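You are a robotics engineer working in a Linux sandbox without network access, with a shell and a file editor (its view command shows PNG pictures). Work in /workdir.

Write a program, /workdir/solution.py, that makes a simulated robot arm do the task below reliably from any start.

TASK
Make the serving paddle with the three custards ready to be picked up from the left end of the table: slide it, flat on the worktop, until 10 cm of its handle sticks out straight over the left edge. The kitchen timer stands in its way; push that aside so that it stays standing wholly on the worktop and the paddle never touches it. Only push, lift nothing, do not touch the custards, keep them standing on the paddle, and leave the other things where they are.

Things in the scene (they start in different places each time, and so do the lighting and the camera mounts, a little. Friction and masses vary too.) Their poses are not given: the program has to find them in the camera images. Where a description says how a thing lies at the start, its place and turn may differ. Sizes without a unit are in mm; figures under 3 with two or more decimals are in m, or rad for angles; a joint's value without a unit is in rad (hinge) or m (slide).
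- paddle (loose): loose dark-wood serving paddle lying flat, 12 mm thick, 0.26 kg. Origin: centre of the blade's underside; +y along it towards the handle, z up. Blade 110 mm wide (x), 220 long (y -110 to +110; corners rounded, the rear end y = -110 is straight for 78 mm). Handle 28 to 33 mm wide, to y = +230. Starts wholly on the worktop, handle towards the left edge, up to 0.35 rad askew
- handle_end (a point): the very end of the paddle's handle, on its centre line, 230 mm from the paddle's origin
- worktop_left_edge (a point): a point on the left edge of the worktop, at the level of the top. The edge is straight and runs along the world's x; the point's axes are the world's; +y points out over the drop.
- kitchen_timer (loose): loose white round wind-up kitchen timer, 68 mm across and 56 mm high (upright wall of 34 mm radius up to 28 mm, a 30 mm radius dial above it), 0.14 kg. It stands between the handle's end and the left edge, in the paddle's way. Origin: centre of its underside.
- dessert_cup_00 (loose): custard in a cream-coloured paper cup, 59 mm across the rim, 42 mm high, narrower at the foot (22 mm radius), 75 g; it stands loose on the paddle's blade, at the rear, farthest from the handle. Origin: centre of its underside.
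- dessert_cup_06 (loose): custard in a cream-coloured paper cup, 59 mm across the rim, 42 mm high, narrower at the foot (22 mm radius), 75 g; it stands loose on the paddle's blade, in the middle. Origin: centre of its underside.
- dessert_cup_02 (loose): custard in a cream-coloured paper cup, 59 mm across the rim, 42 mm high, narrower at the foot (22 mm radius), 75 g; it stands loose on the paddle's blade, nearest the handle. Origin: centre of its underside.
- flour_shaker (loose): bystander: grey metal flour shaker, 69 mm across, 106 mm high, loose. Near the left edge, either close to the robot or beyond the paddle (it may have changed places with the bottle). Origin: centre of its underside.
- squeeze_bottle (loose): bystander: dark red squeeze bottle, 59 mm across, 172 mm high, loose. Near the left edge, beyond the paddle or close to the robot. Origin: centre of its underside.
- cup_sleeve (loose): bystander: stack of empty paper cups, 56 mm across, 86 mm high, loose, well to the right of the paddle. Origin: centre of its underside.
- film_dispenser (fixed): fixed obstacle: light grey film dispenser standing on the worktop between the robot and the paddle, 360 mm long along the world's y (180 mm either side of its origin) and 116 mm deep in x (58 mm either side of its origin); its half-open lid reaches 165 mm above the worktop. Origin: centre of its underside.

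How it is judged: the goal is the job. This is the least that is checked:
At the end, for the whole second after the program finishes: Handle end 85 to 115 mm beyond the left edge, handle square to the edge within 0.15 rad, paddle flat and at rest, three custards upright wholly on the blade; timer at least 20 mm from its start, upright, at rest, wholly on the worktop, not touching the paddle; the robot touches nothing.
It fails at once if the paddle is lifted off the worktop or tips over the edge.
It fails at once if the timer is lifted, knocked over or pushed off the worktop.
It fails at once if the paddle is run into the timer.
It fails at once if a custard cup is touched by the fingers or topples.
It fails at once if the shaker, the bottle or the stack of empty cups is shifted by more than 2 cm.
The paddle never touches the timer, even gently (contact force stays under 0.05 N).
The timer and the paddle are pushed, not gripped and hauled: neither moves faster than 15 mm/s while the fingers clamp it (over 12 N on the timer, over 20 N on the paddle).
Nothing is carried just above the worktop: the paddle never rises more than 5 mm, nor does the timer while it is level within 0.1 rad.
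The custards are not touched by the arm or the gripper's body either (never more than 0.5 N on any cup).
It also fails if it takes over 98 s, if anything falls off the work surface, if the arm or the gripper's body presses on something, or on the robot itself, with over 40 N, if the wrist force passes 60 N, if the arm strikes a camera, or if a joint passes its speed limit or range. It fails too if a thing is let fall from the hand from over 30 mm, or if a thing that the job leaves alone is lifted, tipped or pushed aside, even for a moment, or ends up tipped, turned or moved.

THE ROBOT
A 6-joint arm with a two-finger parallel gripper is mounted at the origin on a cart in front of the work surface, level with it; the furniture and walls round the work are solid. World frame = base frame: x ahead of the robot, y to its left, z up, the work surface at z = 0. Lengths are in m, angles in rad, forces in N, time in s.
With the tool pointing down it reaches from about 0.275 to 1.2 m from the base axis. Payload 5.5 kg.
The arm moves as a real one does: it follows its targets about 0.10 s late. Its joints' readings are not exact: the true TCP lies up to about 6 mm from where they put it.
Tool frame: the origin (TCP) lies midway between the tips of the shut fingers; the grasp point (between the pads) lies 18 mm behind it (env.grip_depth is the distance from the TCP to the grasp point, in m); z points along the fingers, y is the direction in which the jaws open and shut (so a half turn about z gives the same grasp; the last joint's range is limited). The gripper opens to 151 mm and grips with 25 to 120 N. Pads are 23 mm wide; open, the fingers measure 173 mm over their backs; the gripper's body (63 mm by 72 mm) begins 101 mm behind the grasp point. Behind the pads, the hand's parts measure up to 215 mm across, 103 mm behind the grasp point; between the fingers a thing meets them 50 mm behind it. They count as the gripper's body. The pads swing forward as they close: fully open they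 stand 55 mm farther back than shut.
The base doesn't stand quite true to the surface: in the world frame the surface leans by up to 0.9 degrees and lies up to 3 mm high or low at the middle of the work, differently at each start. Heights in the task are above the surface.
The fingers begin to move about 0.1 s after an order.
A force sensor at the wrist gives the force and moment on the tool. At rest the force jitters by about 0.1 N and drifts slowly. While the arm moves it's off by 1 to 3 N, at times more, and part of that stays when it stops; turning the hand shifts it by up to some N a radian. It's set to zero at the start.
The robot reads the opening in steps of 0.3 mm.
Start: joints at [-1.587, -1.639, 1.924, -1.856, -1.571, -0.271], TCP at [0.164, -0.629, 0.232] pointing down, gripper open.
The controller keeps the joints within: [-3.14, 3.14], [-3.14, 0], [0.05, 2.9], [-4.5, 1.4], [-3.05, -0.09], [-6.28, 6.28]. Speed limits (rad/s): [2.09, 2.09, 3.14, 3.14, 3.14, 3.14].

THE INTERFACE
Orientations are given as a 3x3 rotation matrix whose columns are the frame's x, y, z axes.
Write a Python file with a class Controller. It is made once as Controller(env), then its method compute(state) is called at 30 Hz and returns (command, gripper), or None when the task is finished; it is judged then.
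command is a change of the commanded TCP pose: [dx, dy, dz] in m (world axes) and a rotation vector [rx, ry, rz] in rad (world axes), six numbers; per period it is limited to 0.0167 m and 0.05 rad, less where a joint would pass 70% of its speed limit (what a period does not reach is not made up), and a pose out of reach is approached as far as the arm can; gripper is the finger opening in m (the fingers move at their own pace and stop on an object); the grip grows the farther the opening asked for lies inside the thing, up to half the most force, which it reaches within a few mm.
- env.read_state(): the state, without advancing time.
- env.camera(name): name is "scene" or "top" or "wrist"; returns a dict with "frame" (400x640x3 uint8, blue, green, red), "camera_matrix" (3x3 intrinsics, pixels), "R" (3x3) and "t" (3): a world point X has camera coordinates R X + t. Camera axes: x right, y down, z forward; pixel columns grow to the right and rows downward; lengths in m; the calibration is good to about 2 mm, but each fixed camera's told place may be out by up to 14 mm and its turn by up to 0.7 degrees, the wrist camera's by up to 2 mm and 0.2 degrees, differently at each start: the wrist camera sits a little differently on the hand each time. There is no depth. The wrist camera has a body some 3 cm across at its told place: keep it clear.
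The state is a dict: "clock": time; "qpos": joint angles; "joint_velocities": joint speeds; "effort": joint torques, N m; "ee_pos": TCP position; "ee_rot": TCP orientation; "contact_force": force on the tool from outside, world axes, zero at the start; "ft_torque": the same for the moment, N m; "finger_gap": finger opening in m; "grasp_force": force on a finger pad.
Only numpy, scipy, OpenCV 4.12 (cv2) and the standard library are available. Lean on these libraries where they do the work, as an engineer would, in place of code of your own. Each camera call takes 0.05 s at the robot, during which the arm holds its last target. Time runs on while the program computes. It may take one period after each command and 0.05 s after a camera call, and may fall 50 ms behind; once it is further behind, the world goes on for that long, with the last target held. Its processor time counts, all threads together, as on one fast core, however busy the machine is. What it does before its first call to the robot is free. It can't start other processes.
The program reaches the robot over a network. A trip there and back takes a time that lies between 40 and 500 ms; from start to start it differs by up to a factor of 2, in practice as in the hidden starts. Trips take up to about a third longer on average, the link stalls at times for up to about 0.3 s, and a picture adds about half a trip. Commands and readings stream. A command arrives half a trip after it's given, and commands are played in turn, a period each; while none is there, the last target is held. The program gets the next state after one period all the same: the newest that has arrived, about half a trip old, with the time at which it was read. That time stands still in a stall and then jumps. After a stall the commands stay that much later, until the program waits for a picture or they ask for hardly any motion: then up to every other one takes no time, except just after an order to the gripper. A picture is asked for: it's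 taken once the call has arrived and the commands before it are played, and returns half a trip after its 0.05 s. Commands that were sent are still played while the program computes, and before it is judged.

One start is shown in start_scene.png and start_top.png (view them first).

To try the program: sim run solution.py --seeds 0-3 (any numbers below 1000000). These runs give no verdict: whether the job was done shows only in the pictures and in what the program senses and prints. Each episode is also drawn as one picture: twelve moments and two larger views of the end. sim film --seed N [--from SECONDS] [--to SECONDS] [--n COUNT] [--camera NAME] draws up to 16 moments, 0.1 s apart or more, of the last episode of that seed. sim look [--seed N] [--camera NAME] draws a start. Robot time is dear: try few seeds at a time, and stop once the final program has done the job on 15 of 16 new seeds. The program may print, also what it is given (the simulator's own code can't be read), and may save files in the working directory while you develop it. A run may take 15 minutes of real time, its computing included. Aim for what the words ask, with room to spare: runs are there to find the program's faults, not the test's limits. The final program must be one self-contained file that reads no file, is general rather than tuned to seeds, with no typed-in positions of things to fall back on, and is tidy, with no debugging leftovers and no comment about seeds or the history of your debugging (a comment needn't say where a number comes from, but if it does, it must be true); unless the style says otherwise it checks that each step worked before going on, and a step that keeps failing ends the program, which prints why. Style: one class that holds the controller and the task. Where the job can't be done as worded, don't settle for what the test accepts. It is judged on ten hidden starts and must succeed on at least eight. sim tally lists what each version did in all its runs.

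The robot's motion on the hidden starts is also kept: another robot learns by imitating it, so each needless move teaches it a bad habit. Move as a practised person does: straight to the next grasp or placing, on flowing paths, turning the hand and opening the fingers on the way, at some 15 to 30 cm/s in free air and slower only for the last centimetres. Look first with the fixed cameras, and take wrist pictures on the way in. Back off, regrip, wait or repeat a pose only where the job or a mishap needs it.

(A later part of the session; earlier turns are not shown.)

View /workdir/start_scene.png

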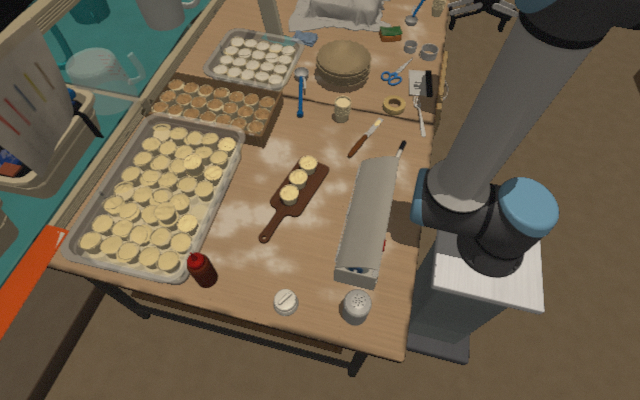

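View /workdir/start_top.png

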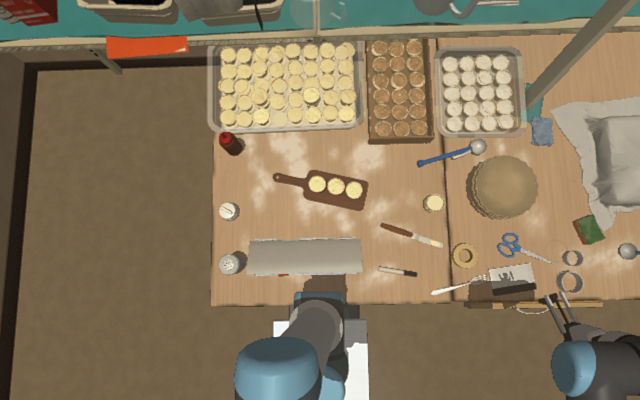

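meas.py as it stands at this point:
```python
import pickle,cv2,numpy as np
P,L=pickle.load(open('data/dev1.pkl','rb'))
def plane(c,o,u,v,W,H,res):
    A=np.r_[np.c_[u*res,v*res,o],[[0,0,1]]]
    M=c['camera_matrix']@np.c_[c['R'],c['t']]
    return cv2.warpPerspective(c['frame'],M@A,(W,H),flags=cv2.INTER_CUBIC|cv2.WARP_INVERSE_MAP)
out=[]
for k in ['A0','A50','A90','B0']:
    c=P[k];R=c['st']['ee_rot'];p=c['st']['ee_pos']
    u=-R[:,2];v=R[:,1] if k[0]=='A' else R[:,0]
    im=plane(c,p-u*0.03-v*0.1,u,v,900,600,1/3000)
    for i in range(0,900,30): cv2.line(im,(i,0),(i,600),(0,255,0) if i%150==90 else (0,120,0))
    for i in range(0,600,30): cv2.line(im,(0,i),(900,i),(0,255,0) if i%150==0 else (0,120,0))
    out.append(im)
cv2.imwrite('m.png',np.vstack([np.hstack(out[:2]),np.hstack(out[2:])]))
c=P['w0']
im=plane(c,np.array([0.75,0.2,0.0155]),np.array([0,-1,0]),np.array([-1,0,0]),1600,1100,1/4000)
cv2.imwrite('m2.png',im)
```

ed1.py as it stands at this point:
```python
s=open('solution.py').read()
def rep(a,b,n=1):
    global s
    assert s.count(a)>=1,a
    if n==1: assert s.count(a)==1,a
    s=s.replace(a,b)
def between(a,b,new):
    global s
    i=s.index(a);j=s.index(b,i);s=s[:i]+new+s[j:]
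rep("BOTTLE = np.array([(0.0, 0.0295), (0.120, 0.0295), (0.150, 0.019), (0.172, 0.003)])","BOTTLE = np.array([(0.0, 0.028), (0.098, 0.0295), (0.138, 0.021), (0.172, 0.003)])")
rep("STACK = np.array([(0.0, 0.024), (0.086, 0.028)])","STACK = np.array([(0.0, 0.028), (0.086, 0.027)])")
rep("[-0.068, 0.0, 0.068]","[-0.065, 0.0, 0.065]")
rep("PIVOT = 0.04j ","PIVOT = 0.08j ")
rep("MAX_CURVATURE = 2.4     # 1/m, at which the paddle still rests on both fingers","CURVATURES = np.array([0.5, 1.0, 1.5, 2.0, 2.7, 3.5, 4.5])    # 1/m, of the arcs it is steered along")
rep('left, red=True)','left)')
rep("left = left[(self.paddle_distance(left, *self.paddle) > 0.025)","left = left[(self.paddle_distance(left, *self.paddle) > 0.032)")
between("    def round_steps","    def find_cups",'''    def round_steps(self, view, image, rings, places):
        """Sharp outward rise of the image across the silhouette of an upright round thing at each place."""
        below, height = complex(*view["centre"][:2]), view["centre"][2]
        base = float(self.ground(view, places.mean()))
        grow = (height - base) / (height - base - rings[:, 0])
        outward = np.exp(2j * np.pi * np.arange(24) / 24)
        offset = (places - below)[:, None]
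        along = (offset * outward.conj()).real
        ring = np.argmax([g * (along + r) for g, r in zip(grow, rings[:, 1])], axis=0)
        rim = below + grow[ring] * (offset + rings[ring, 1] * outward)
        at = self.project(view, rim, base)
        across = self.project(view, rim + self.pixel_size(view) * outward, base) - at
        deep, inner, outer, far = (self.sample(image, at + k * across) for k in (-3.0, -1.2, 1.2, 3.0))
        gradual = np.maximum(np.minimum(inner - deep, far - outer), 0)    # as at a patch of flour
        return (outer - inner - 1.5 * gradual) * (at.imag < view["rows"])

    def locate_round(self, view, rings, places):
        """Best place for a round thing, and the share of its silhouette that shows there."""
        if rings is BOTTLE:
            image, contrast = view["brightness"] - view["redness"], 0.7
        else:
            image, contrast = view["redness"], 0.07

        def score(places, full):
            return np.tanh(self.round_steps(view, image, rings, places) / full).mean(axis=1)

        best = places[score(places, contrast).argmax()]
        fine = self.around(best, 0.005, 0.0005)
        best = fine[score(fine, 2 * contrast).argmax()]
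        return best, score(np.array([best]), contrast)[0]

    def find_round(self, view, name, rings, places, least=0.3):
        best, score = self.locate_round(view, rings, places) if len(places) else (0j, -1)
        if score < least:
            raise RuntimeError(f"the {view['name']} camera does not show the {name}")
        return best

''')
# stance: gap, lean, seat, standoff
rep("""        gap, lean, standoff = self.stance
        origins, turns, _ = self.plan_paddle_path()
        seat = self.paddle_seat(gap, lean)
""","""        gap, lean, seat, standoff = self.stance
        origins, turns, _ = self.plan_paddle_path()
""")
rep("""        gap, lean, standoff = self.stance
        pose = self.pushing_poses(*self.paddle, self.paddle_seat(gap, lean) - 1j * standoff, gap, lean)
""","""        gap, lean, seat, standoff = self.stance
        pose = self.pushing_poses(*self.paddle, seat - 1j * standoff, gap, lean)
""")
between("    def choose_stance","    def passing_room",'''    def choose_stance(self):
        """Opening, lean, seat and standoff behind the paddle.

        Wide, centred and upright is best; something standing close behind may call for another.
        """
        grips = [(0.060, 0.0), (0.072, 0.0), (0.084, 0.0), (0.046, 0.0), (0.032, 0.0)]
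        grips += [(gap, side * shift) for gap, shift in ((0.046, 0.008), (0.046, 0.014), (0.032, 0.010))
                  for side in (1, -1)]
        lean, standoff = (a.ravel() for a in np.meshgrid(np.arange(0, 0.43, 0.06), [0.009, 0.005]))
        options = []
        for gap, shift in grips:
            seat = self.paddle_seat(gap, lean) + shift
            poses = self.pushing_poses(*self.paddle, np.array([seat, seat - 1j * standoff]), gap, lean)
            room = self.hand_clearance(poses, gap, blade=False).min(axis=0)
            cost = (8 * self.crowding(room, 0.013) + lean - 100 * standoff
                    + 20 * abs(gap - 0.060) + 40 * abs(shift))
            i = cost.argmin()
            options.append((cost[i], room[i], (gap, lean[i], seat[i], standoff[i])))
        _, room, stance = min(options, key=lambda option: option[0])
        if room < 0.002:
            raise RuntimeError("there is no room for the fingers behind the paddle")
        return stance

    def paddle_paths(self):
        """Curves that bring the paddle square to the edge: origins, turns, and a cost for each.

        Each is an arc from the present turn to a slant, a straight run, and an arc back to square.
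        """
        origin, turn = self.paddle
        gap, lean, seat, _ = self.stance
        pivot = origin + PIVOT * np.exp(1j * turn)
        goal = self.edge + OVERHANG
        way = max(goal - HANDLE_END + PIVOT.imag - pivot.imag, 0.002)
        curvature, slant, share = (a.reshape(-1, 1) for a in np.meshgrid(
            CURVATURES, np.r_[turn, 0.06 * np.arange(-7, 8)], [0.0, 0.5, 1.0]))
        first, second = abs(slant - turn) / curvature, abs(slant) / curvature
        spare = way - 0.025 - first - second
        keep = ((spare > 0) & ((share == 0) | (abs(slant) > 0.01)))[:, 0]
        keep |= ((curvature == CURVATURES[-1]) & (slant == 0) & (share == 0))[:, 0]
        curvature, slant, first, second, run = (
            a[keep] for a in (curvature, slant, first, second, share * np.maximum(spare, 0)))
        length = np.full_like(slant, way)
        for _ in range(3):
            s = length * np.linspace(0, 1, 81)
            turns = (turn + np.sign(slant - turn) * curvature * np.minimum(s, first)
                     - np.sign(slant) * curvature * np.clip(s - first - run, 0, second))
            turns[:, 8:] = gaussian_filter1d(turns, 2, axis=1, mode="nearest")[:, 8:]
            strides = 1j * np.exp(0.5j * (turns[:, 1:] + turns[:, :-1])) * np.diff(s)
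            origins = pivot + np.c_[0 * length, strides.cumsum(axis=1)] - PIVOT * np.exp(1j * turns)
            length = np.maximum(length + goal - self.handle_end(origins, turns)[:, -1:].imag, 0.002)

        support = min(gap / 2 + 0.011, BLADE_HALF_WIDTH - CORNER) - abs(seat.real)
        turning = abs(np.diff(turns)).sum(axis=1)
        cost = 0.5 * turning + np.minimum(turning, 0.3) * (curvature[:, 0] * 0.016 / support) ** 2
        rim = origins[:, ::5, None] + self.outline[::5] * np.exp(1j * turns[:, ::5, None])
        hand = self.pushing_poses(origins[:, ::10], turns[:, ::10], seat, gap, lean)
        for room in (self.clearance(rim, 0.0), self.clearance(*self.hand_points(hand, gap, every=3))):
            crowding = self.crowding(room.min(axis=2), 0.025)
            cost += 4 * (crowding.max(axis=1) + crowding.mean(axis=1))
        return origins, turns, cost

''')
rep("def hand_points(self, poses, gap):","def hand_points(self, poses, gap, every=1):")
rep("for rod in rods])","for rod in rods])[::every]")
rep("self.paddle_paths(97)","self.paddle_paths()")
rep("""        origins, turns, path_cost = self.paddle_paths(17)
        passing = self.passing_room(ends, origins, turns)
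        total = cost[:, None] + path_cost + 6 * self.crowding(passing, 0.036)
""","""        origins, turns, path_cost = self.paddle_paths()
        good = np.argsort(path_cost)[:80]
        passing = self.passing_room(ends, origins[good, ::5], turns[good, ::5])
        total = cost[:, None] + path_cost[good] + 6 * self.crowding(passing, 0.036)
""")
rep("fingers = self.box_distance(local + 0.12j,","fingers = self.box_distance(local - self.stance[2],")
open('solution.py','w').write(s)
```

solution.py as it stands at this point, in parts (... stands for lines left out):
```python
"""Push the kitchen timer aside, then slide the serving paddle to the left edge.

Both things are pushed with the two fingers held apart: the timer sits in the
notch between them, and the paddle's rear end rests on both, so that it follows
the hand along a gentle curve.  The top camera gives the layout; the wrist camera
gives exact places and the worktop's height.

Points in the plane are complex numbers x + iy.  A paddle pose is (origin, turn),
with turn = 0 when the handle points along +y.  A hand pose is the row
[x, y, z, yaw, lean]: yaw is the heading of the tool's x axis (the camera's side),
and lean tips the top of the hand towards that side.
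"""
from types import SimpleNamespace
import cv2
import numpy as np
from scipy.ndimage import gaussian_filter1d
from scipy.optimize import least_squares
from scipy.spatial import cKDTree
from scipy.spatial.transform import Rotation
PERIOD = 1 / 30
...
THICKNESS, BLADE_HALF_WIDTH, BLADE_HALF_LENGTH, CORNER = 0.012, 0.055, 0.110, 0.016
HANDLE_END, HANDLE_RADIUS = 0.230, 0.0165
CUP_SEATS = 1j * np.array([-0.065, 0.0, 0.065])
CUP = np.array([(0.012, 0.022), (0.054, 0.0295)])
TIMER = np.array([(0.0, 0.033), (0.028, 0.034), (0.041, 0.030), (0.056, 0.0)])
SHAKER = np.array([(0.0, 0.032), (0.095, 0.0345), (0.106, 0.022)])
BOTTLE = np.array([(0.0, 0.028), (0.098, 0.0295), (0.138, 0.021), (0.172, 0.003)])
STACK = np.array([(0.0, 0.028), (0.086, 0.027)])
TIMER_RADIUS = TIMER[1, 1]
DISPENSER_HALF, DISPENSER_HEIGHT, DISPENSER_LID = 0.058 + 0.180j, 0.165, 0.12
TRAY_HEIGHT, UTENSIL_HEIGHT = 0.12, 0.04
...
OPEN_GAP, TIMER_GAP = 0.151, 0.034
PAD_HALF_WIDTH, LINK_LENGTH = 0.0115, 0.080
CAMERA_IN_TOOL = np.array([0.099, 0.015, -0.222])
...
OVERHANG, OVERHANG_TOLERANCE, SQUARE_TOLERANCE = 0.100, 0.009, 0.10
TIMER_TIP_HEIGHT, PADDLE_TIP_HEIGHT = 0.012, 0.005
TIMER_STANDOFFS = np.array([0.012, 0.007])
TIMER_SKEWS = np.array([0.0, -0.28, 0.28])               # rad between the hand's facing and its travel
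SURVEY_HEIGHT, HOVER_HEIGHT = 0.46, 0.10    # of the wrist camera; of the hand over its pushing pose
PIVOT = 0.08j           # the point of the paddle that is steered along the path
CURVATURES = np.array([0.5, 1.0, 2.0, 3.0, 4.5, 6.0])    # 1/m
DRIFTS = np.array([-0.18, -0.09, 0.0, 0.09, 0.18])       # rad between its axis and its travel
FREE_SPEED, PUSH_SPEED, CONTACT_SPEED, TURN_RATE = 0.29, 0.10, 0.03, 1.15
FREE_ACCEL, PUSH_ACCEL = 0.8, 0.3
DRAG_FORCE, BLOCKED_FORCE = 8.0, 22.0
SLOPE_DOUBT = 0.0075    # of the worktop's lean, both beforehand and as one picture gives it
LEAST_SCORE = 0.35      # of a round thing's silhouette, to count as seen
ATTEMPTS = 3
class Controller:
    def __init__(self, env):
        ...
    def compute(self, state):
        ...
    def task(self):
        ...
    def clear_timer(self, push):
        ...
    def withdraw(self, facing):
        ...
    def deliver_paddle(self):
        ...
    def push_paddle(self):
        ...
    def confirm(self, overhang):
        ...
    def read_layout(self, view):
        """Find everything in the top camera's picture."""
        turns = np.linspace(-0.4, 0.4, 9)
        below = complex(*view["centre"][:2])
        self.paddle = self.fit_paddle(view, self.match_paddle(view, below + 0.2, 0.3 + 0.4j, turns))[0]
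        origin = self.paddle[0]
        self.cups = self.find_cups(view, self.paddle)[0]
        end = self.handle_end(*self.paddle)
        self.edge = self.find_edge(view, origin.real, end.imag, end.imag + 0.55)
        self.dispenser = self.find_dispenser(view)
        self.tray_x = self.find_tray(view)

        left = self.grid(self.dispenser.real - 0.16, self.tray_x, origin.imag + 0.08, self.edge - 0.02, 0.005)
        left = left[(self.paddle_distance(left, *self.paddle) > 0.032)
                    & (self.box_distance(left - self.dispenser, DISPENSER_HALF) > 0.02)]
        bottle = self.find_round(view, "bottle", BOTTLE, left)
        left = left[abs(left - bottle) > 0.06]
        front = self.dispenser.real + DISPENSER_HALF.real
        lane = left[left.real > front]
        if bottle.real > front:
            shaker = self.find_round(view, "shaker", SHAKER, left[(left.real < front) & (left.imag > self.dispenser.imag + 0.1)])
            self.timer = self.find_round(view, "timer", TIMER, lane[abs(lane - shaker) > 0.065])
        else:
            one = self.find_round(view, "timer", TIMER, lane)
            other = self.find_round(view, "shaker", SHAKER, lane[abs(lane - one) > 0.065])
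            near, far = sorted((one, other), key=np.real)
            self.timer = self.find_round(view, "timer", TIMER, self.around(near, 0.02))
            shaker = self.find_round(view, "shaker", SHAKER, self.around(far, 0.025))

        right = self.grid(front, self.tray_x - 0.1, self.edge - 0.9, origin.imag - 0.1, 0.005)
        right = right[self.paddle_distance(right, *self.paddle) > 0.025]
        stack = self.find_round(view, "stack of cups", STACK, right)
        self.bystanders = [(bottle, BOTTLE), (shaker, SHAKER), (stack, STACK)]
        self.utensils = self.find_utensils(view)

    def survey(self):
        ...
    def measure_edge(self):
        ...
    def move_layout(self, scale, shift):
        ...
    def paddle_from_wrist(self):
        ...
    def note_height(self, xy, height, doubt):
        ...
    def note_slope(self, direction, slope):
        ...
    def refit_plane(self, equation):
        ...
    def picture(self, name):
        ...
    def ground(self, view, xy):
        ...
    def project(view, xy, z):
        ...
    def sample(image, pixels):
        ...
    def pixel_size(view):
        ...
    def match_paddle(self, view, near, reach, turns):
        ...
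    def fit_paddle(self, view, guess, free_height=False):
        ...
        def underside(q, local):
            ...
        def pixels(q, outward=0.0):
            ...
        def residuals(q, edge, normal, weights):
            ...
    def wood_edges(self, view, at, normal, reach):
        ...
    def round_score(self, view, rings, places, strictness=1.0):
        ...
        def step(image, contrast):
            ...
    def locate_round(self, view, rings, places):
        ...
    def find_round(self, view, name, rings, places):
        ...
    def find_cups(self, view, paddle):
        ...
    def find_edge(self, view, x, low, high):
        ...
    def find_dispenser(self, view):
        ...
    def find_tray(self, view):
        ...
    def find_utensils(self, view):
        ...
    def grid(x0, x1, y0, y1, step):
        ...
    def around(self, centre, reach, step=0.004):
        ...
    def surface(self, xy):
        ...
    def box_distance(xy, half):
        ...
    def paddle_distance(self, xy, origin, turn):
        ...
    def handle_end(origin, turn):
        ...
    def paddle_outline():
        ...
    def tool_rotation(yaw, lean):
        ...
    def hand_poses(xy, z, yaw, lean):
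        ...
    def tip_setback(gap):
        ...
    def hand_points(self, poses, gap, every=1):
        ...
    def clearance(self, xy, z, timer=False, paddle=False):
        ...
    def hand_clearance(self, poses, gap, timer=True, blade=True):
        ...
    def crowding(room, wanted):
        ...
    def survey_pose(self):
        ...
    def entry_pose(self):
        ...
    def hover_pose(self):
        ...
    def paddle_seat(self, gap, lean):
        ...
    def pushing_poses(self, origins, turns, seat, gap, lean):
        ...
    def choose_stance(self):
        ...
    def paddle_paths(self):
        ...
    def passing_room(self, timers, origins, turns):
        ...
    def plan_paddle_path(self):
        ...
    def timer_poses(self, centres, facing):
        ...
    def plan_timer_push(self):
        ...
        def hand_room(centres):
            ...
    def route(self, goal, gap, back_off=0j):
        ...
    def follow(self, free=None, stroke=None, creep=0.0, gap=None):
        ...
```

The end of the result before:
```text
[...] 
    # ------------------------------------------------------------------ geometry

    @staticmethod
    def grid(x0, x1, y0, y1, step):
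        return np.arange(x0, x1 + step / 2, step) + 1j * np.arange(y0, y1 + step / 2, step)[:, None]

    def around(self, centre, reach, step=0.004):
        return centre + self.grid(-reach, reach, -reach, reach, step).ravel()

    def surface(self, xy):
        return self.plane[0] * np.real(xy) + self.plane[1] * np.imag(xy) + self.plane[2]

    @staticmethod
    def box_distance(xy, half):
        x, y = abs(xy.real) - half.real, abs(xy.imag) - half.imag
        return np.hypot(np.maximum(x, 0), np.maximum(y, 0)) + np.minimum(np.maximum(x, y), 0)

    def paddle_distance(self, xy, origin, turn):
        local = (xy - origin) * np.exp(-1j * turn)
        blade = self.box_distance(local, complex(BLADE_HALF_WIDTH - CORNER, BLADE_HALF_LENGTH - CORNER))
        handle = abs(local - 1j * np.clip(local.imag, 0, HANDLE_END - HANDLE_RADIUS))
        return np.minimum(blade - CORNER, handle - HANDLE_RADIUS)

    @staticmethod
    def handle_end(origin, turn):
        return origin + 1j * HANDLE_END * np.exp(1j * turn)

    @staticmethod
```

```bash
cd /workdir; cat > chk2.py <<'E'
import glob,pickle,sys,cv2,numpy as np
import solution as S
from meas import plane
ims=[]
for f in sorted(glob.glob('data/run_*'))[-int(sys.argv[1]):]:
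    P,L,K=pickle.load(open(f,'rb'));W=[p for p in P if p['name']=='wrist'];T=[p for p in P if p['name']=='top']
    if len(T)<2 or len(W)<4: continue
    class Env:
        def camera(s,n): return {k:s.p[k] for k in ('frame','camera_matrix','R','t')}
    e=Env();c=S.Controller(e);cu=[];last=[p for p in W if p['clock']<=T[-1]['clock']][-1]
    for p in (W[1],last):
        e.p=p;c.pose=p['pose'];c.gap=p['gap'];c.rotation=c.tool_rotation(*c.pose[3:]);c.plane=np.array([0,0,0.003]);v=c.picture('wrist')
        q,a,h,g=c.fit_paddle(v,p['paddle'],True);c.plane=np.array([0,0,h]);cu.append(c.find_cups(v,q)[0][0])
    s=K['bystanders'][2][0];e.p=T[0];v=c.picture('top');s=c.locate_round(v,S.STACK,c.around(s,0.04))[0]
    A=[plane(t,np.array([s.real+0.045,s.imag+0.045,0.06]),np.array([0,-1,0]),np.array([-1,0,0]),180,180,0.0005) for t in (T[0],T[-1])]
    G=[cv2.GaussianBlur(a[...,1].astype(np.float32),(0,0),2) for a in A];m=np.zeros((180,180),np.uint8);cv2.circle(m,(90,90),68,1,-1)
    w=cv2.findTransformECC(G[0],G[1],np.eye(2,3,dtype=np.float32),cv2.MOTION_TRANSLATION,(3,50,1e-4),m,1)[1]
    print('lean %.2f'%W[1]['pose'][4],'rear cup',np.round(cu[0]*1e3,1),'shift %.1f mm'%(abs(cu[0]-cu[1])*1e3),'stack shift %.2f mm'%(np.hypot(*w[:,2])*0.5))
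E
python3 chk2.py 11
```

```text
lean 0.00 rear cup (-3-64j) shift 0.1 mm stack shift 0.02 mm
lean 0.00 rear cup (0.9-63.7j) shift 0.3 mm stack shift 0.00 mm
lean 0.00 rear cup (-4.3-62.4j) shift 0.6 mm stack shift 0.02 mm
lean 0.30 rear cup (4.6-64.5j) shift 0.6 mm stack shift 0.00 mm
lean 0.00 rear cup (-3-64j) shift 0.0 mm stack shift 0.00 mm
lean 0.00 rear cup (-0.4-63j) shift 0.1 mm stack shift 0.01 mm
lean 0.30 rear cup (4-64.9j) shift 0.4 mm stack shift 0.01 mm
lean 0.24 rear cup (-4.1-64.3j) shift 0.2 mm stack shift 0.05 mm
lean 0.00 rear cup (1.5-63j) shift 0.5 mm stack shift 0.02 mm
lean 0.24 rear cup (-2.8-61.8j) shift 0.4 mm stack shift 0.01 mm
lean 0.00 rear cup (2.9-63.8j) shift 0.7 mm stack shift 0.02 mm
```

```bash
cd /workdir; python3 - <<'E'
exec(open('ed1.py').read().split('rep("BOTTLE')[0])
rep('''            shaker = self.find_round(view, "shaker", SHAKER, left[(left.real < front) & (left.imag > self.dispenser.imag + 0.1)])
''','''            near_robot = left[(left.real < front) & (left.imag > self.dispenser.imag + 0.1)]
            shaker = self.find_round(view, "shaker", SHAKER, near_robot)
''')
rep("        if bottle.real > front:\n","        if bottle.real > front:    # of bottle and shaker, one is near the robot and one beyond the timer\n")
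rep("gives exact places and the worktop's height.","gives exact places and the worktop's height; the scene camera checks the results.")
open('solution.py','w').write(s)
E
md5sum solution.py; sim run solution.py --seeds 5000-5003
```

```text
9ee9493655b6957e063ef257d9ea3d99  solution.py
seed 5000: ran (20.72 s, 0.25 s of it while the program computed)
  peaks (forces smoothed over 0.04 s; joint_speed as a share of its limit): {'wrist_N': 4.12, 'joint_speed': 0.35}
  printed:
    Timer pushed 96 mm; the paddle will pass it by 44 mm.
    Handle 101 mm over the edge (scene camera: 101 mm), +0.000 rad from square.
    Done.
seed 5001: ran (17.94 s, 0.18 s of it while the program computed)
  peaks (forces smoothed over 0.04 s; joint_speed as a share of its limit): {'wrist_N': 3.73, 'joint_speed': 0.49}
  printed:
    Timer pushed 47 mm; the paddle will pass it by 82 mm.
    Handle 102 mm over the edge (scene camera: 99 mm), -0.001 rad from square.
    Done.
seed 5002: ran (18.72 s, 0.19 s of it while the program computed)
  peaks (forces smoothed over 0.04 s; joint_speed as a share of its limit): {'wrist_N': 3.41, 'joint_speed': 0.41}
  printed:
    Timer pushed 63 mm; the paddle will pass it by 35 mm.
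    Handle 102 mm over the edge (scene camera: 97 mm), +0.000 rad from square.
    Done.
seed 5003: ran (20.36 s, 0.21 s of it while the program computed)
  peaks (forces smoothed over 0.04 s; joint_speed as a share of its limit): {'wrist_N': 2.34, 'joint_speed': 0.46}
  printed:
    Timer pushed 47 mm; the paddle will pass it by 78 mm.
    Handle 101 mm over the edge (scene camera: 102 mm), +0.001 rad from square.
    Done.
seed 5000 drawn, picture: /workdir/pics/film_24_5000.png
seed 5001 drawn, picture: /workdir/pics/film_24_5001.png
seed 5002 drawn, picture: /workdir/pics/film_24_5002.png
seed 5003 drawn, picture: /workdir/pics/film_24_5003.png
4 run
```

View /workdir/pics/film_24_5000.png

```bash
cd /workdir; sim run solution.py --seeds 5004-5009 | grep -v -e drawn -e printed
```

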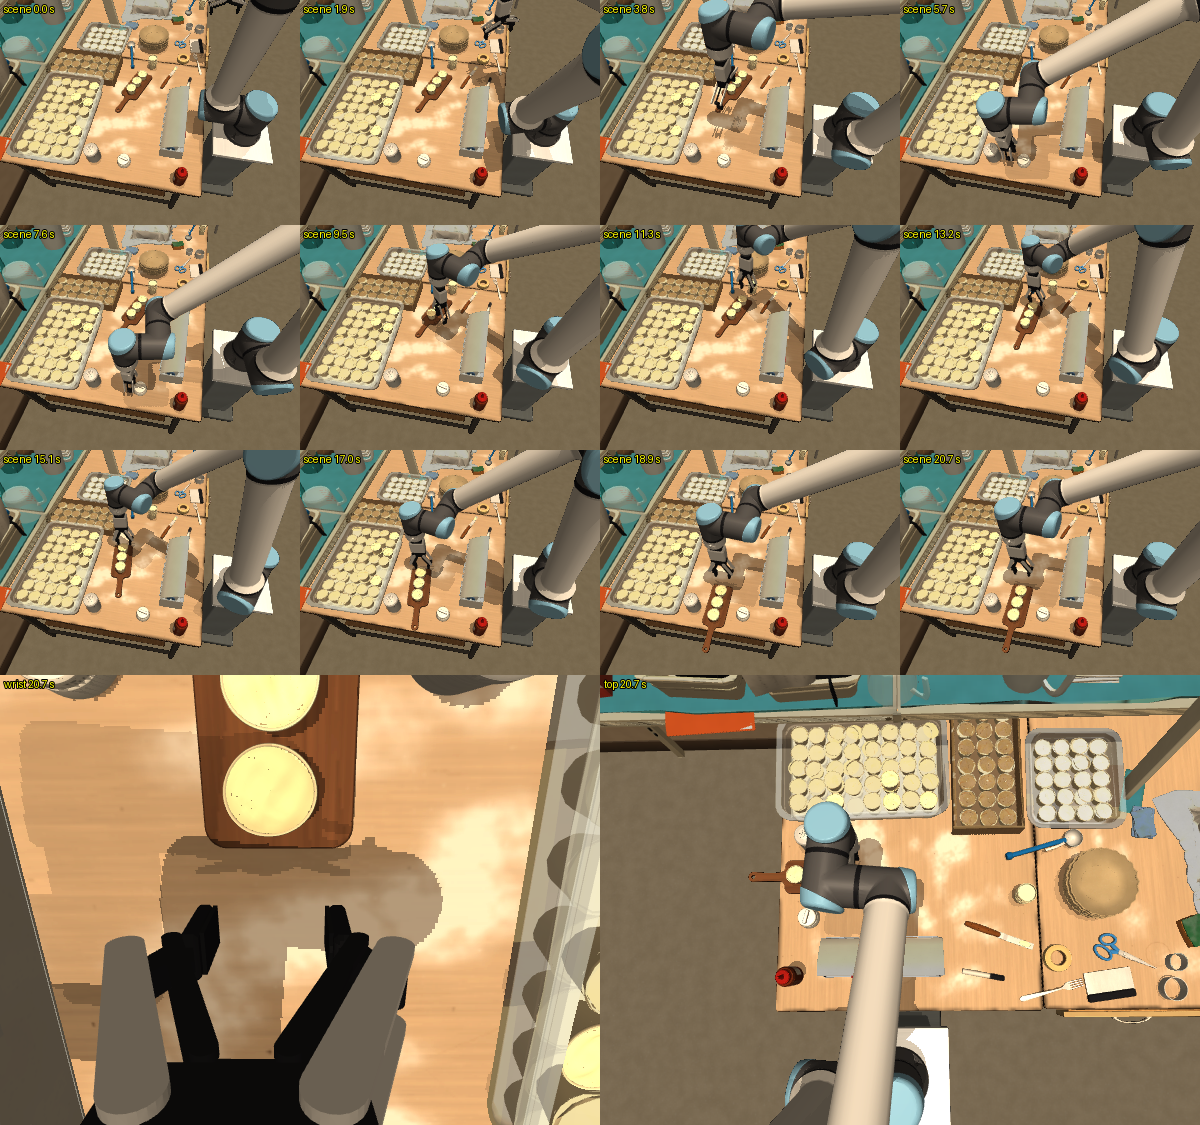

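```text
seed 5004: ran (19.42 s, 0.17 s of it while the program computed)
  peaks (forces smoothed over 0.04 s; joint_speed as a share of its limit): {'wrist_N': 3.67, 'joint_speed': 0.34}
    Timer pushed 56 mm; the paddle will pass it by 30 mm.
    Handle 102 mm over the edge (scene camera: 100 mm), -0.001 rad from square.
    Done.
seed 5005: ran (19.63 s, 0.2 s of it while the program computed)
  peaks (forces smoothed over 0.04 s; joint_speed as a share of its limit): {'wrist_N': 4.12, 'joint_speed': 0.33}
    Timer pushed 49 mm; the paddle will pass it by 93 mm.
    Handle 104 mm over the edge (scene camera: 97 mm), -0.001 rad from square.
    Done.
seed 5006: ran (18.62 s, 0.2 s of it while the program computed)
  peaks (forces smoothed over 0.04 s; joint_speed as a share of its limit): {'wrist_N': 4.01, 'joint_speed': 0.46}
    Timer pushed 82 mm; the paddle will pass it by 30 mm.
    Handle 100 mm over the edge (scene camera: 103 mm), -0.002 rad from square.
    Done.
seed 5007: ran (20.08 s, 0.2 s of it while the program computed)
  peaks (forces smoothed over 0.04 s; joint_speed as a share of its limit): {'wrist_N': 3.5, 'joint_speed': 0.42}
    Timer pushed 82 mm; the paddle will pass it by 42 mm.
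    Handle 102 mm over the edge (scene camera: 104 mm), -0.001 rad from square.
    Done.
seed 5008: ran (18.13 s, 0.17 s of it while the program computed)
  peaks (forces smoothed over 0.04 s; joint_speed as a share of its limit): {'wrist_N': 3.97, 'joint_speed': 0.49}
    Timer pushed 58 mm; the paddle will pass it by 40 mm.
    Handle 103 mm over the edge (scene camera: 102 mm), -0.000 rad from square.
    Done.
seed 5009: ran (17.7 s, 0.16 s of it while the program computed)
  peaks (forces smoothed over 0.04 s; joint_speed as a share of its limit): {'wrist_N': 3.3, 'joint_speed': 0.51}
    Timer pushed 58 mm; the paddle will pass it by 32 mm.
    Handle 102 mm over the edge (scene camera: 99 mm), -0.000 rad from square.
    Done.
6 run
```

```bash
cd /workdir; sim run solution.py --seeds 5010-5015 | grep -v -e drawn -e printed; python3 - <<'E'
import cv2,glob,numpy as np
T=[]
for s in range(5000,5016):
    im=cv2.imread(glob.glob(f'/workdir/pics/film_*_{s}.png')[0])
    a=im[30:225,50:230];b=im[480:675,950:1130]
    t=cv2.resize(np.hstack([a,b,cv2.absdiff(a,b)]),None,fx=1.2,fy=1.2,interpolation=cv2.INTER_CUBIC);cv2.putText(t,str(s),(2,228),0,0.6,(0,255,0),2);T.append(t)
T+=[T[0]*0]*2
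cv2.imwrite('/workdir/m.png',np.vstack([np.hstack(T[i:i+3]) for i in range(0,18,3)]))
E
sim tally; md5sum solution.py
```

View /workdir/m.png

```text
seed 5010: ran (18.18 s, 0.19 s of it while the program computed)
  peaks (forces smoothed over 0.04 s; joint_speed as a share of its limit): {'wrist_N': 3.48, 'joint_speed': 0.53}
    Timer pushed 48 mm; the paddle will pass it by 89 mm.
    Handle 100 mm over the edge (scene camera: 102 mm), +0.001 rad from square.
    Done.
seed 5011: ran (21.13 s, 0.21 s of it while the program computed)
  peaks (forces smoothed over 0.04 s; joint_speed as a share of its limit): {'wrist_N': 3.85, 'joint_speed': 0.31}
    Timer pushed 44 mm; the paddle will pass it by 37 mm.
    Handle 103 mm over the edge (scene camera: 101 mm), +0.000 rad from square.
    Done.
seed 5012: ran (18.12 s, 0.2 s of it while the program computed)
  peaks (forces smoothed over 0.04 s; joint_speed as a share of its limit): {'wrist_N': 2.88, 'joint_speed': 0.51}
    Timer pushed 85 mm; the paddle will pass it by 32 mm.
    Handle 102 mm over the edge (scene camera: 103 mm), -0.003 rad from square.
    Done.
seed 5013: ran (17.8 s, 0.13 s of it while the program computed)
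  peaks (forces smoothed over 0.04 s; joint_speed as a share of its limit): {'wrist_N': 2.18, 'joint_speed': 0.32}
    Timer pushed 48 mm; the paddle will pass it by 31 mm.
    Handle 101 mm over the edge (scene camera: 101 mm), -0.002 rad from square.
    Done.
seed 5014: ran (17.77 s, 0.15 s of it while the program computed)
  peaks (forces smoothed over 0.04 s; joint_speed as a share of its limit): {'wrist_N': 3.92, 'joint_speed': 0.52}
    Timer pushed 58 mm; the paddle will pass it by 35 mm.
    Handle 103 mm over the edge (scene camera: 99 mm), -0.000 rad from square.
    Done.
seed 5015: ran (19.68 s, 0.16 s of it while the program computed)
  peaks (forces smoothed over 0.04 s; joint_speed as a share of its limit): {'wrist_N': 3.21, 'joint_speed': 0.37}
    Timer pushed 87 mm; the paddle will pass it by 45 mm.
    Handle 102 mm over the edge (scene camera: 98 mm), -0.002 rad from square.
    Done.
6 run
version 1, probe.py: 2 runs, on seeds 0-1; peak wrist force 0 N, highest fall 0 mm, largest shift of a thing to be left alone 0 mm
version 2, dev1.py: 1 runs, on seeds 1; peak wrist force 38 N, highest fall 0 mm, largest shift of a thing to be left alone 0 mm
version 3, run.py: 1 runs, on seeds 1; peak wrist force 3 N, highest fall 0 mm, largest shift of a thing to be left alone 0 mm
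version 4, dev2.py: 1 runs, on seeds 20; peak wrist force 3 N, highest fall 0 mm, largest shift of a thing to be left alone 0 mm
version 5, dev2.py: 1 runs, on seeds 20; peak wrist force 3 N, highest fall 0 mm, largest shift of a thing to be left alone 0 mm
version 6, run.py: 3 runs, on seeds 3,12,66; peak wrist force 5 N, highest fall 0 mm, largest shift of a thing to be left alone 0 mm
version 7, run.py: 4 runs, on seeds 14,46,92,110; peak wrist force 6 N, highest fall 0 mm, largest shift of a thing to be left alone 0 mm
version 8, run.py: 4 runs, on seeds 25,46,110,200; peak wrist force 6 N, highest fall 0 mm, largest shift of a thing to be left alone 0 mm
version 9, dev3.py: 1 runs, on seeds 2; peak wrist force 4 N, highest fall 0 mm, largest shift of a thing to be left alone 0 mm
version 10, run.py: 2 runs, on seeds 36,101; peak wrist force 4 N, highest fall 0 mm, largest shift of a thing to be left alone 0 mm
version 11, solution.py as it stands: 16 runs, on seeds 5000-5015; peak wrist force 4 N, highest fall 0 mm, largest shift of a thing to be left alone 0 mm
9ee9493655b6957e063ef257d9ea3d99  solution.py
```

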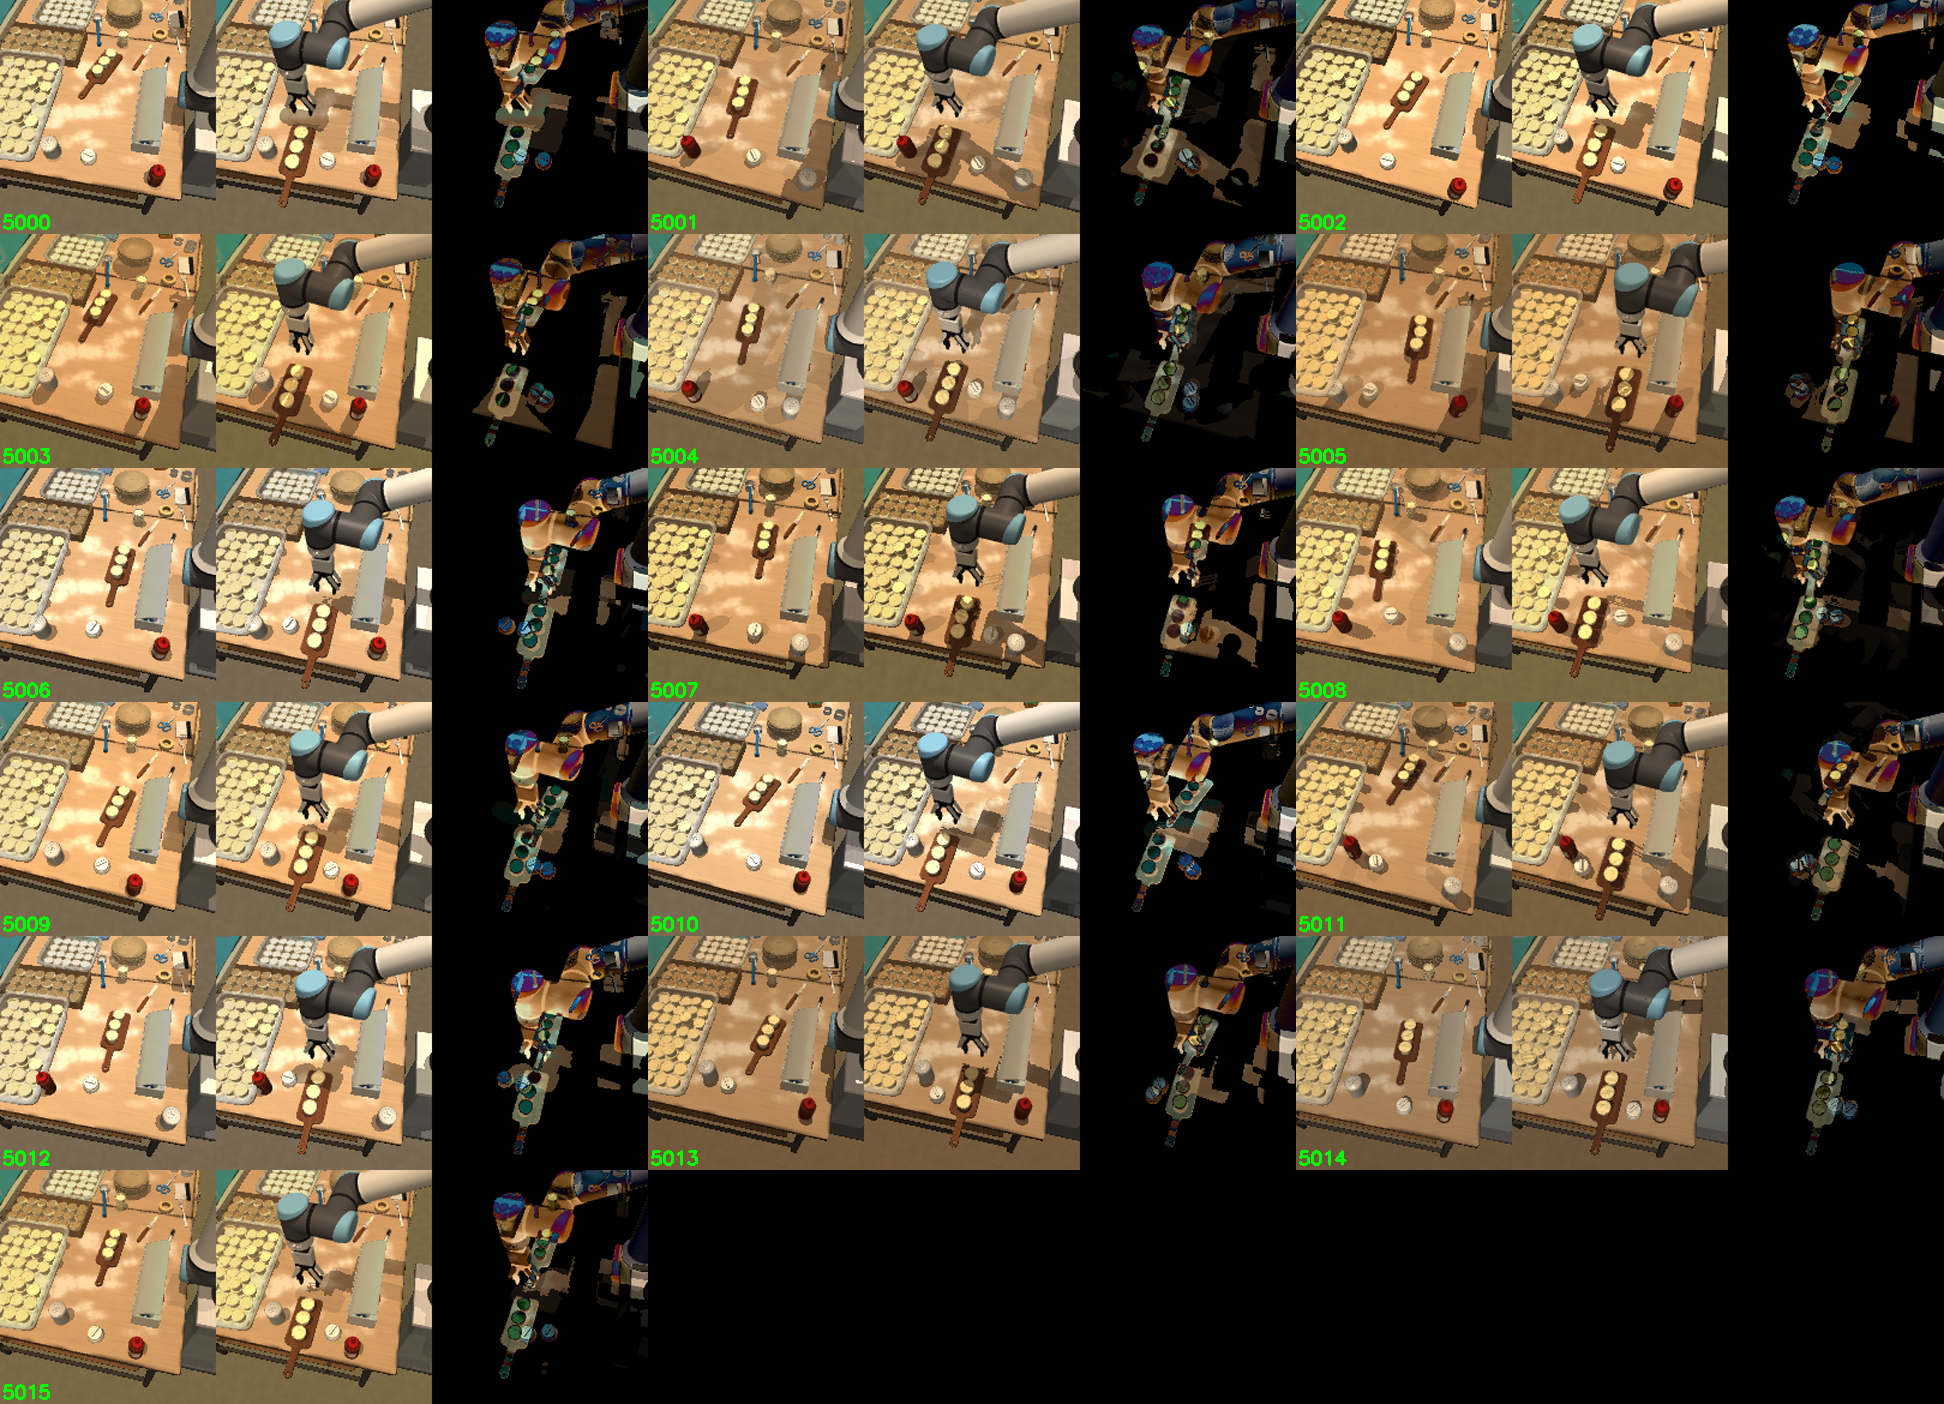

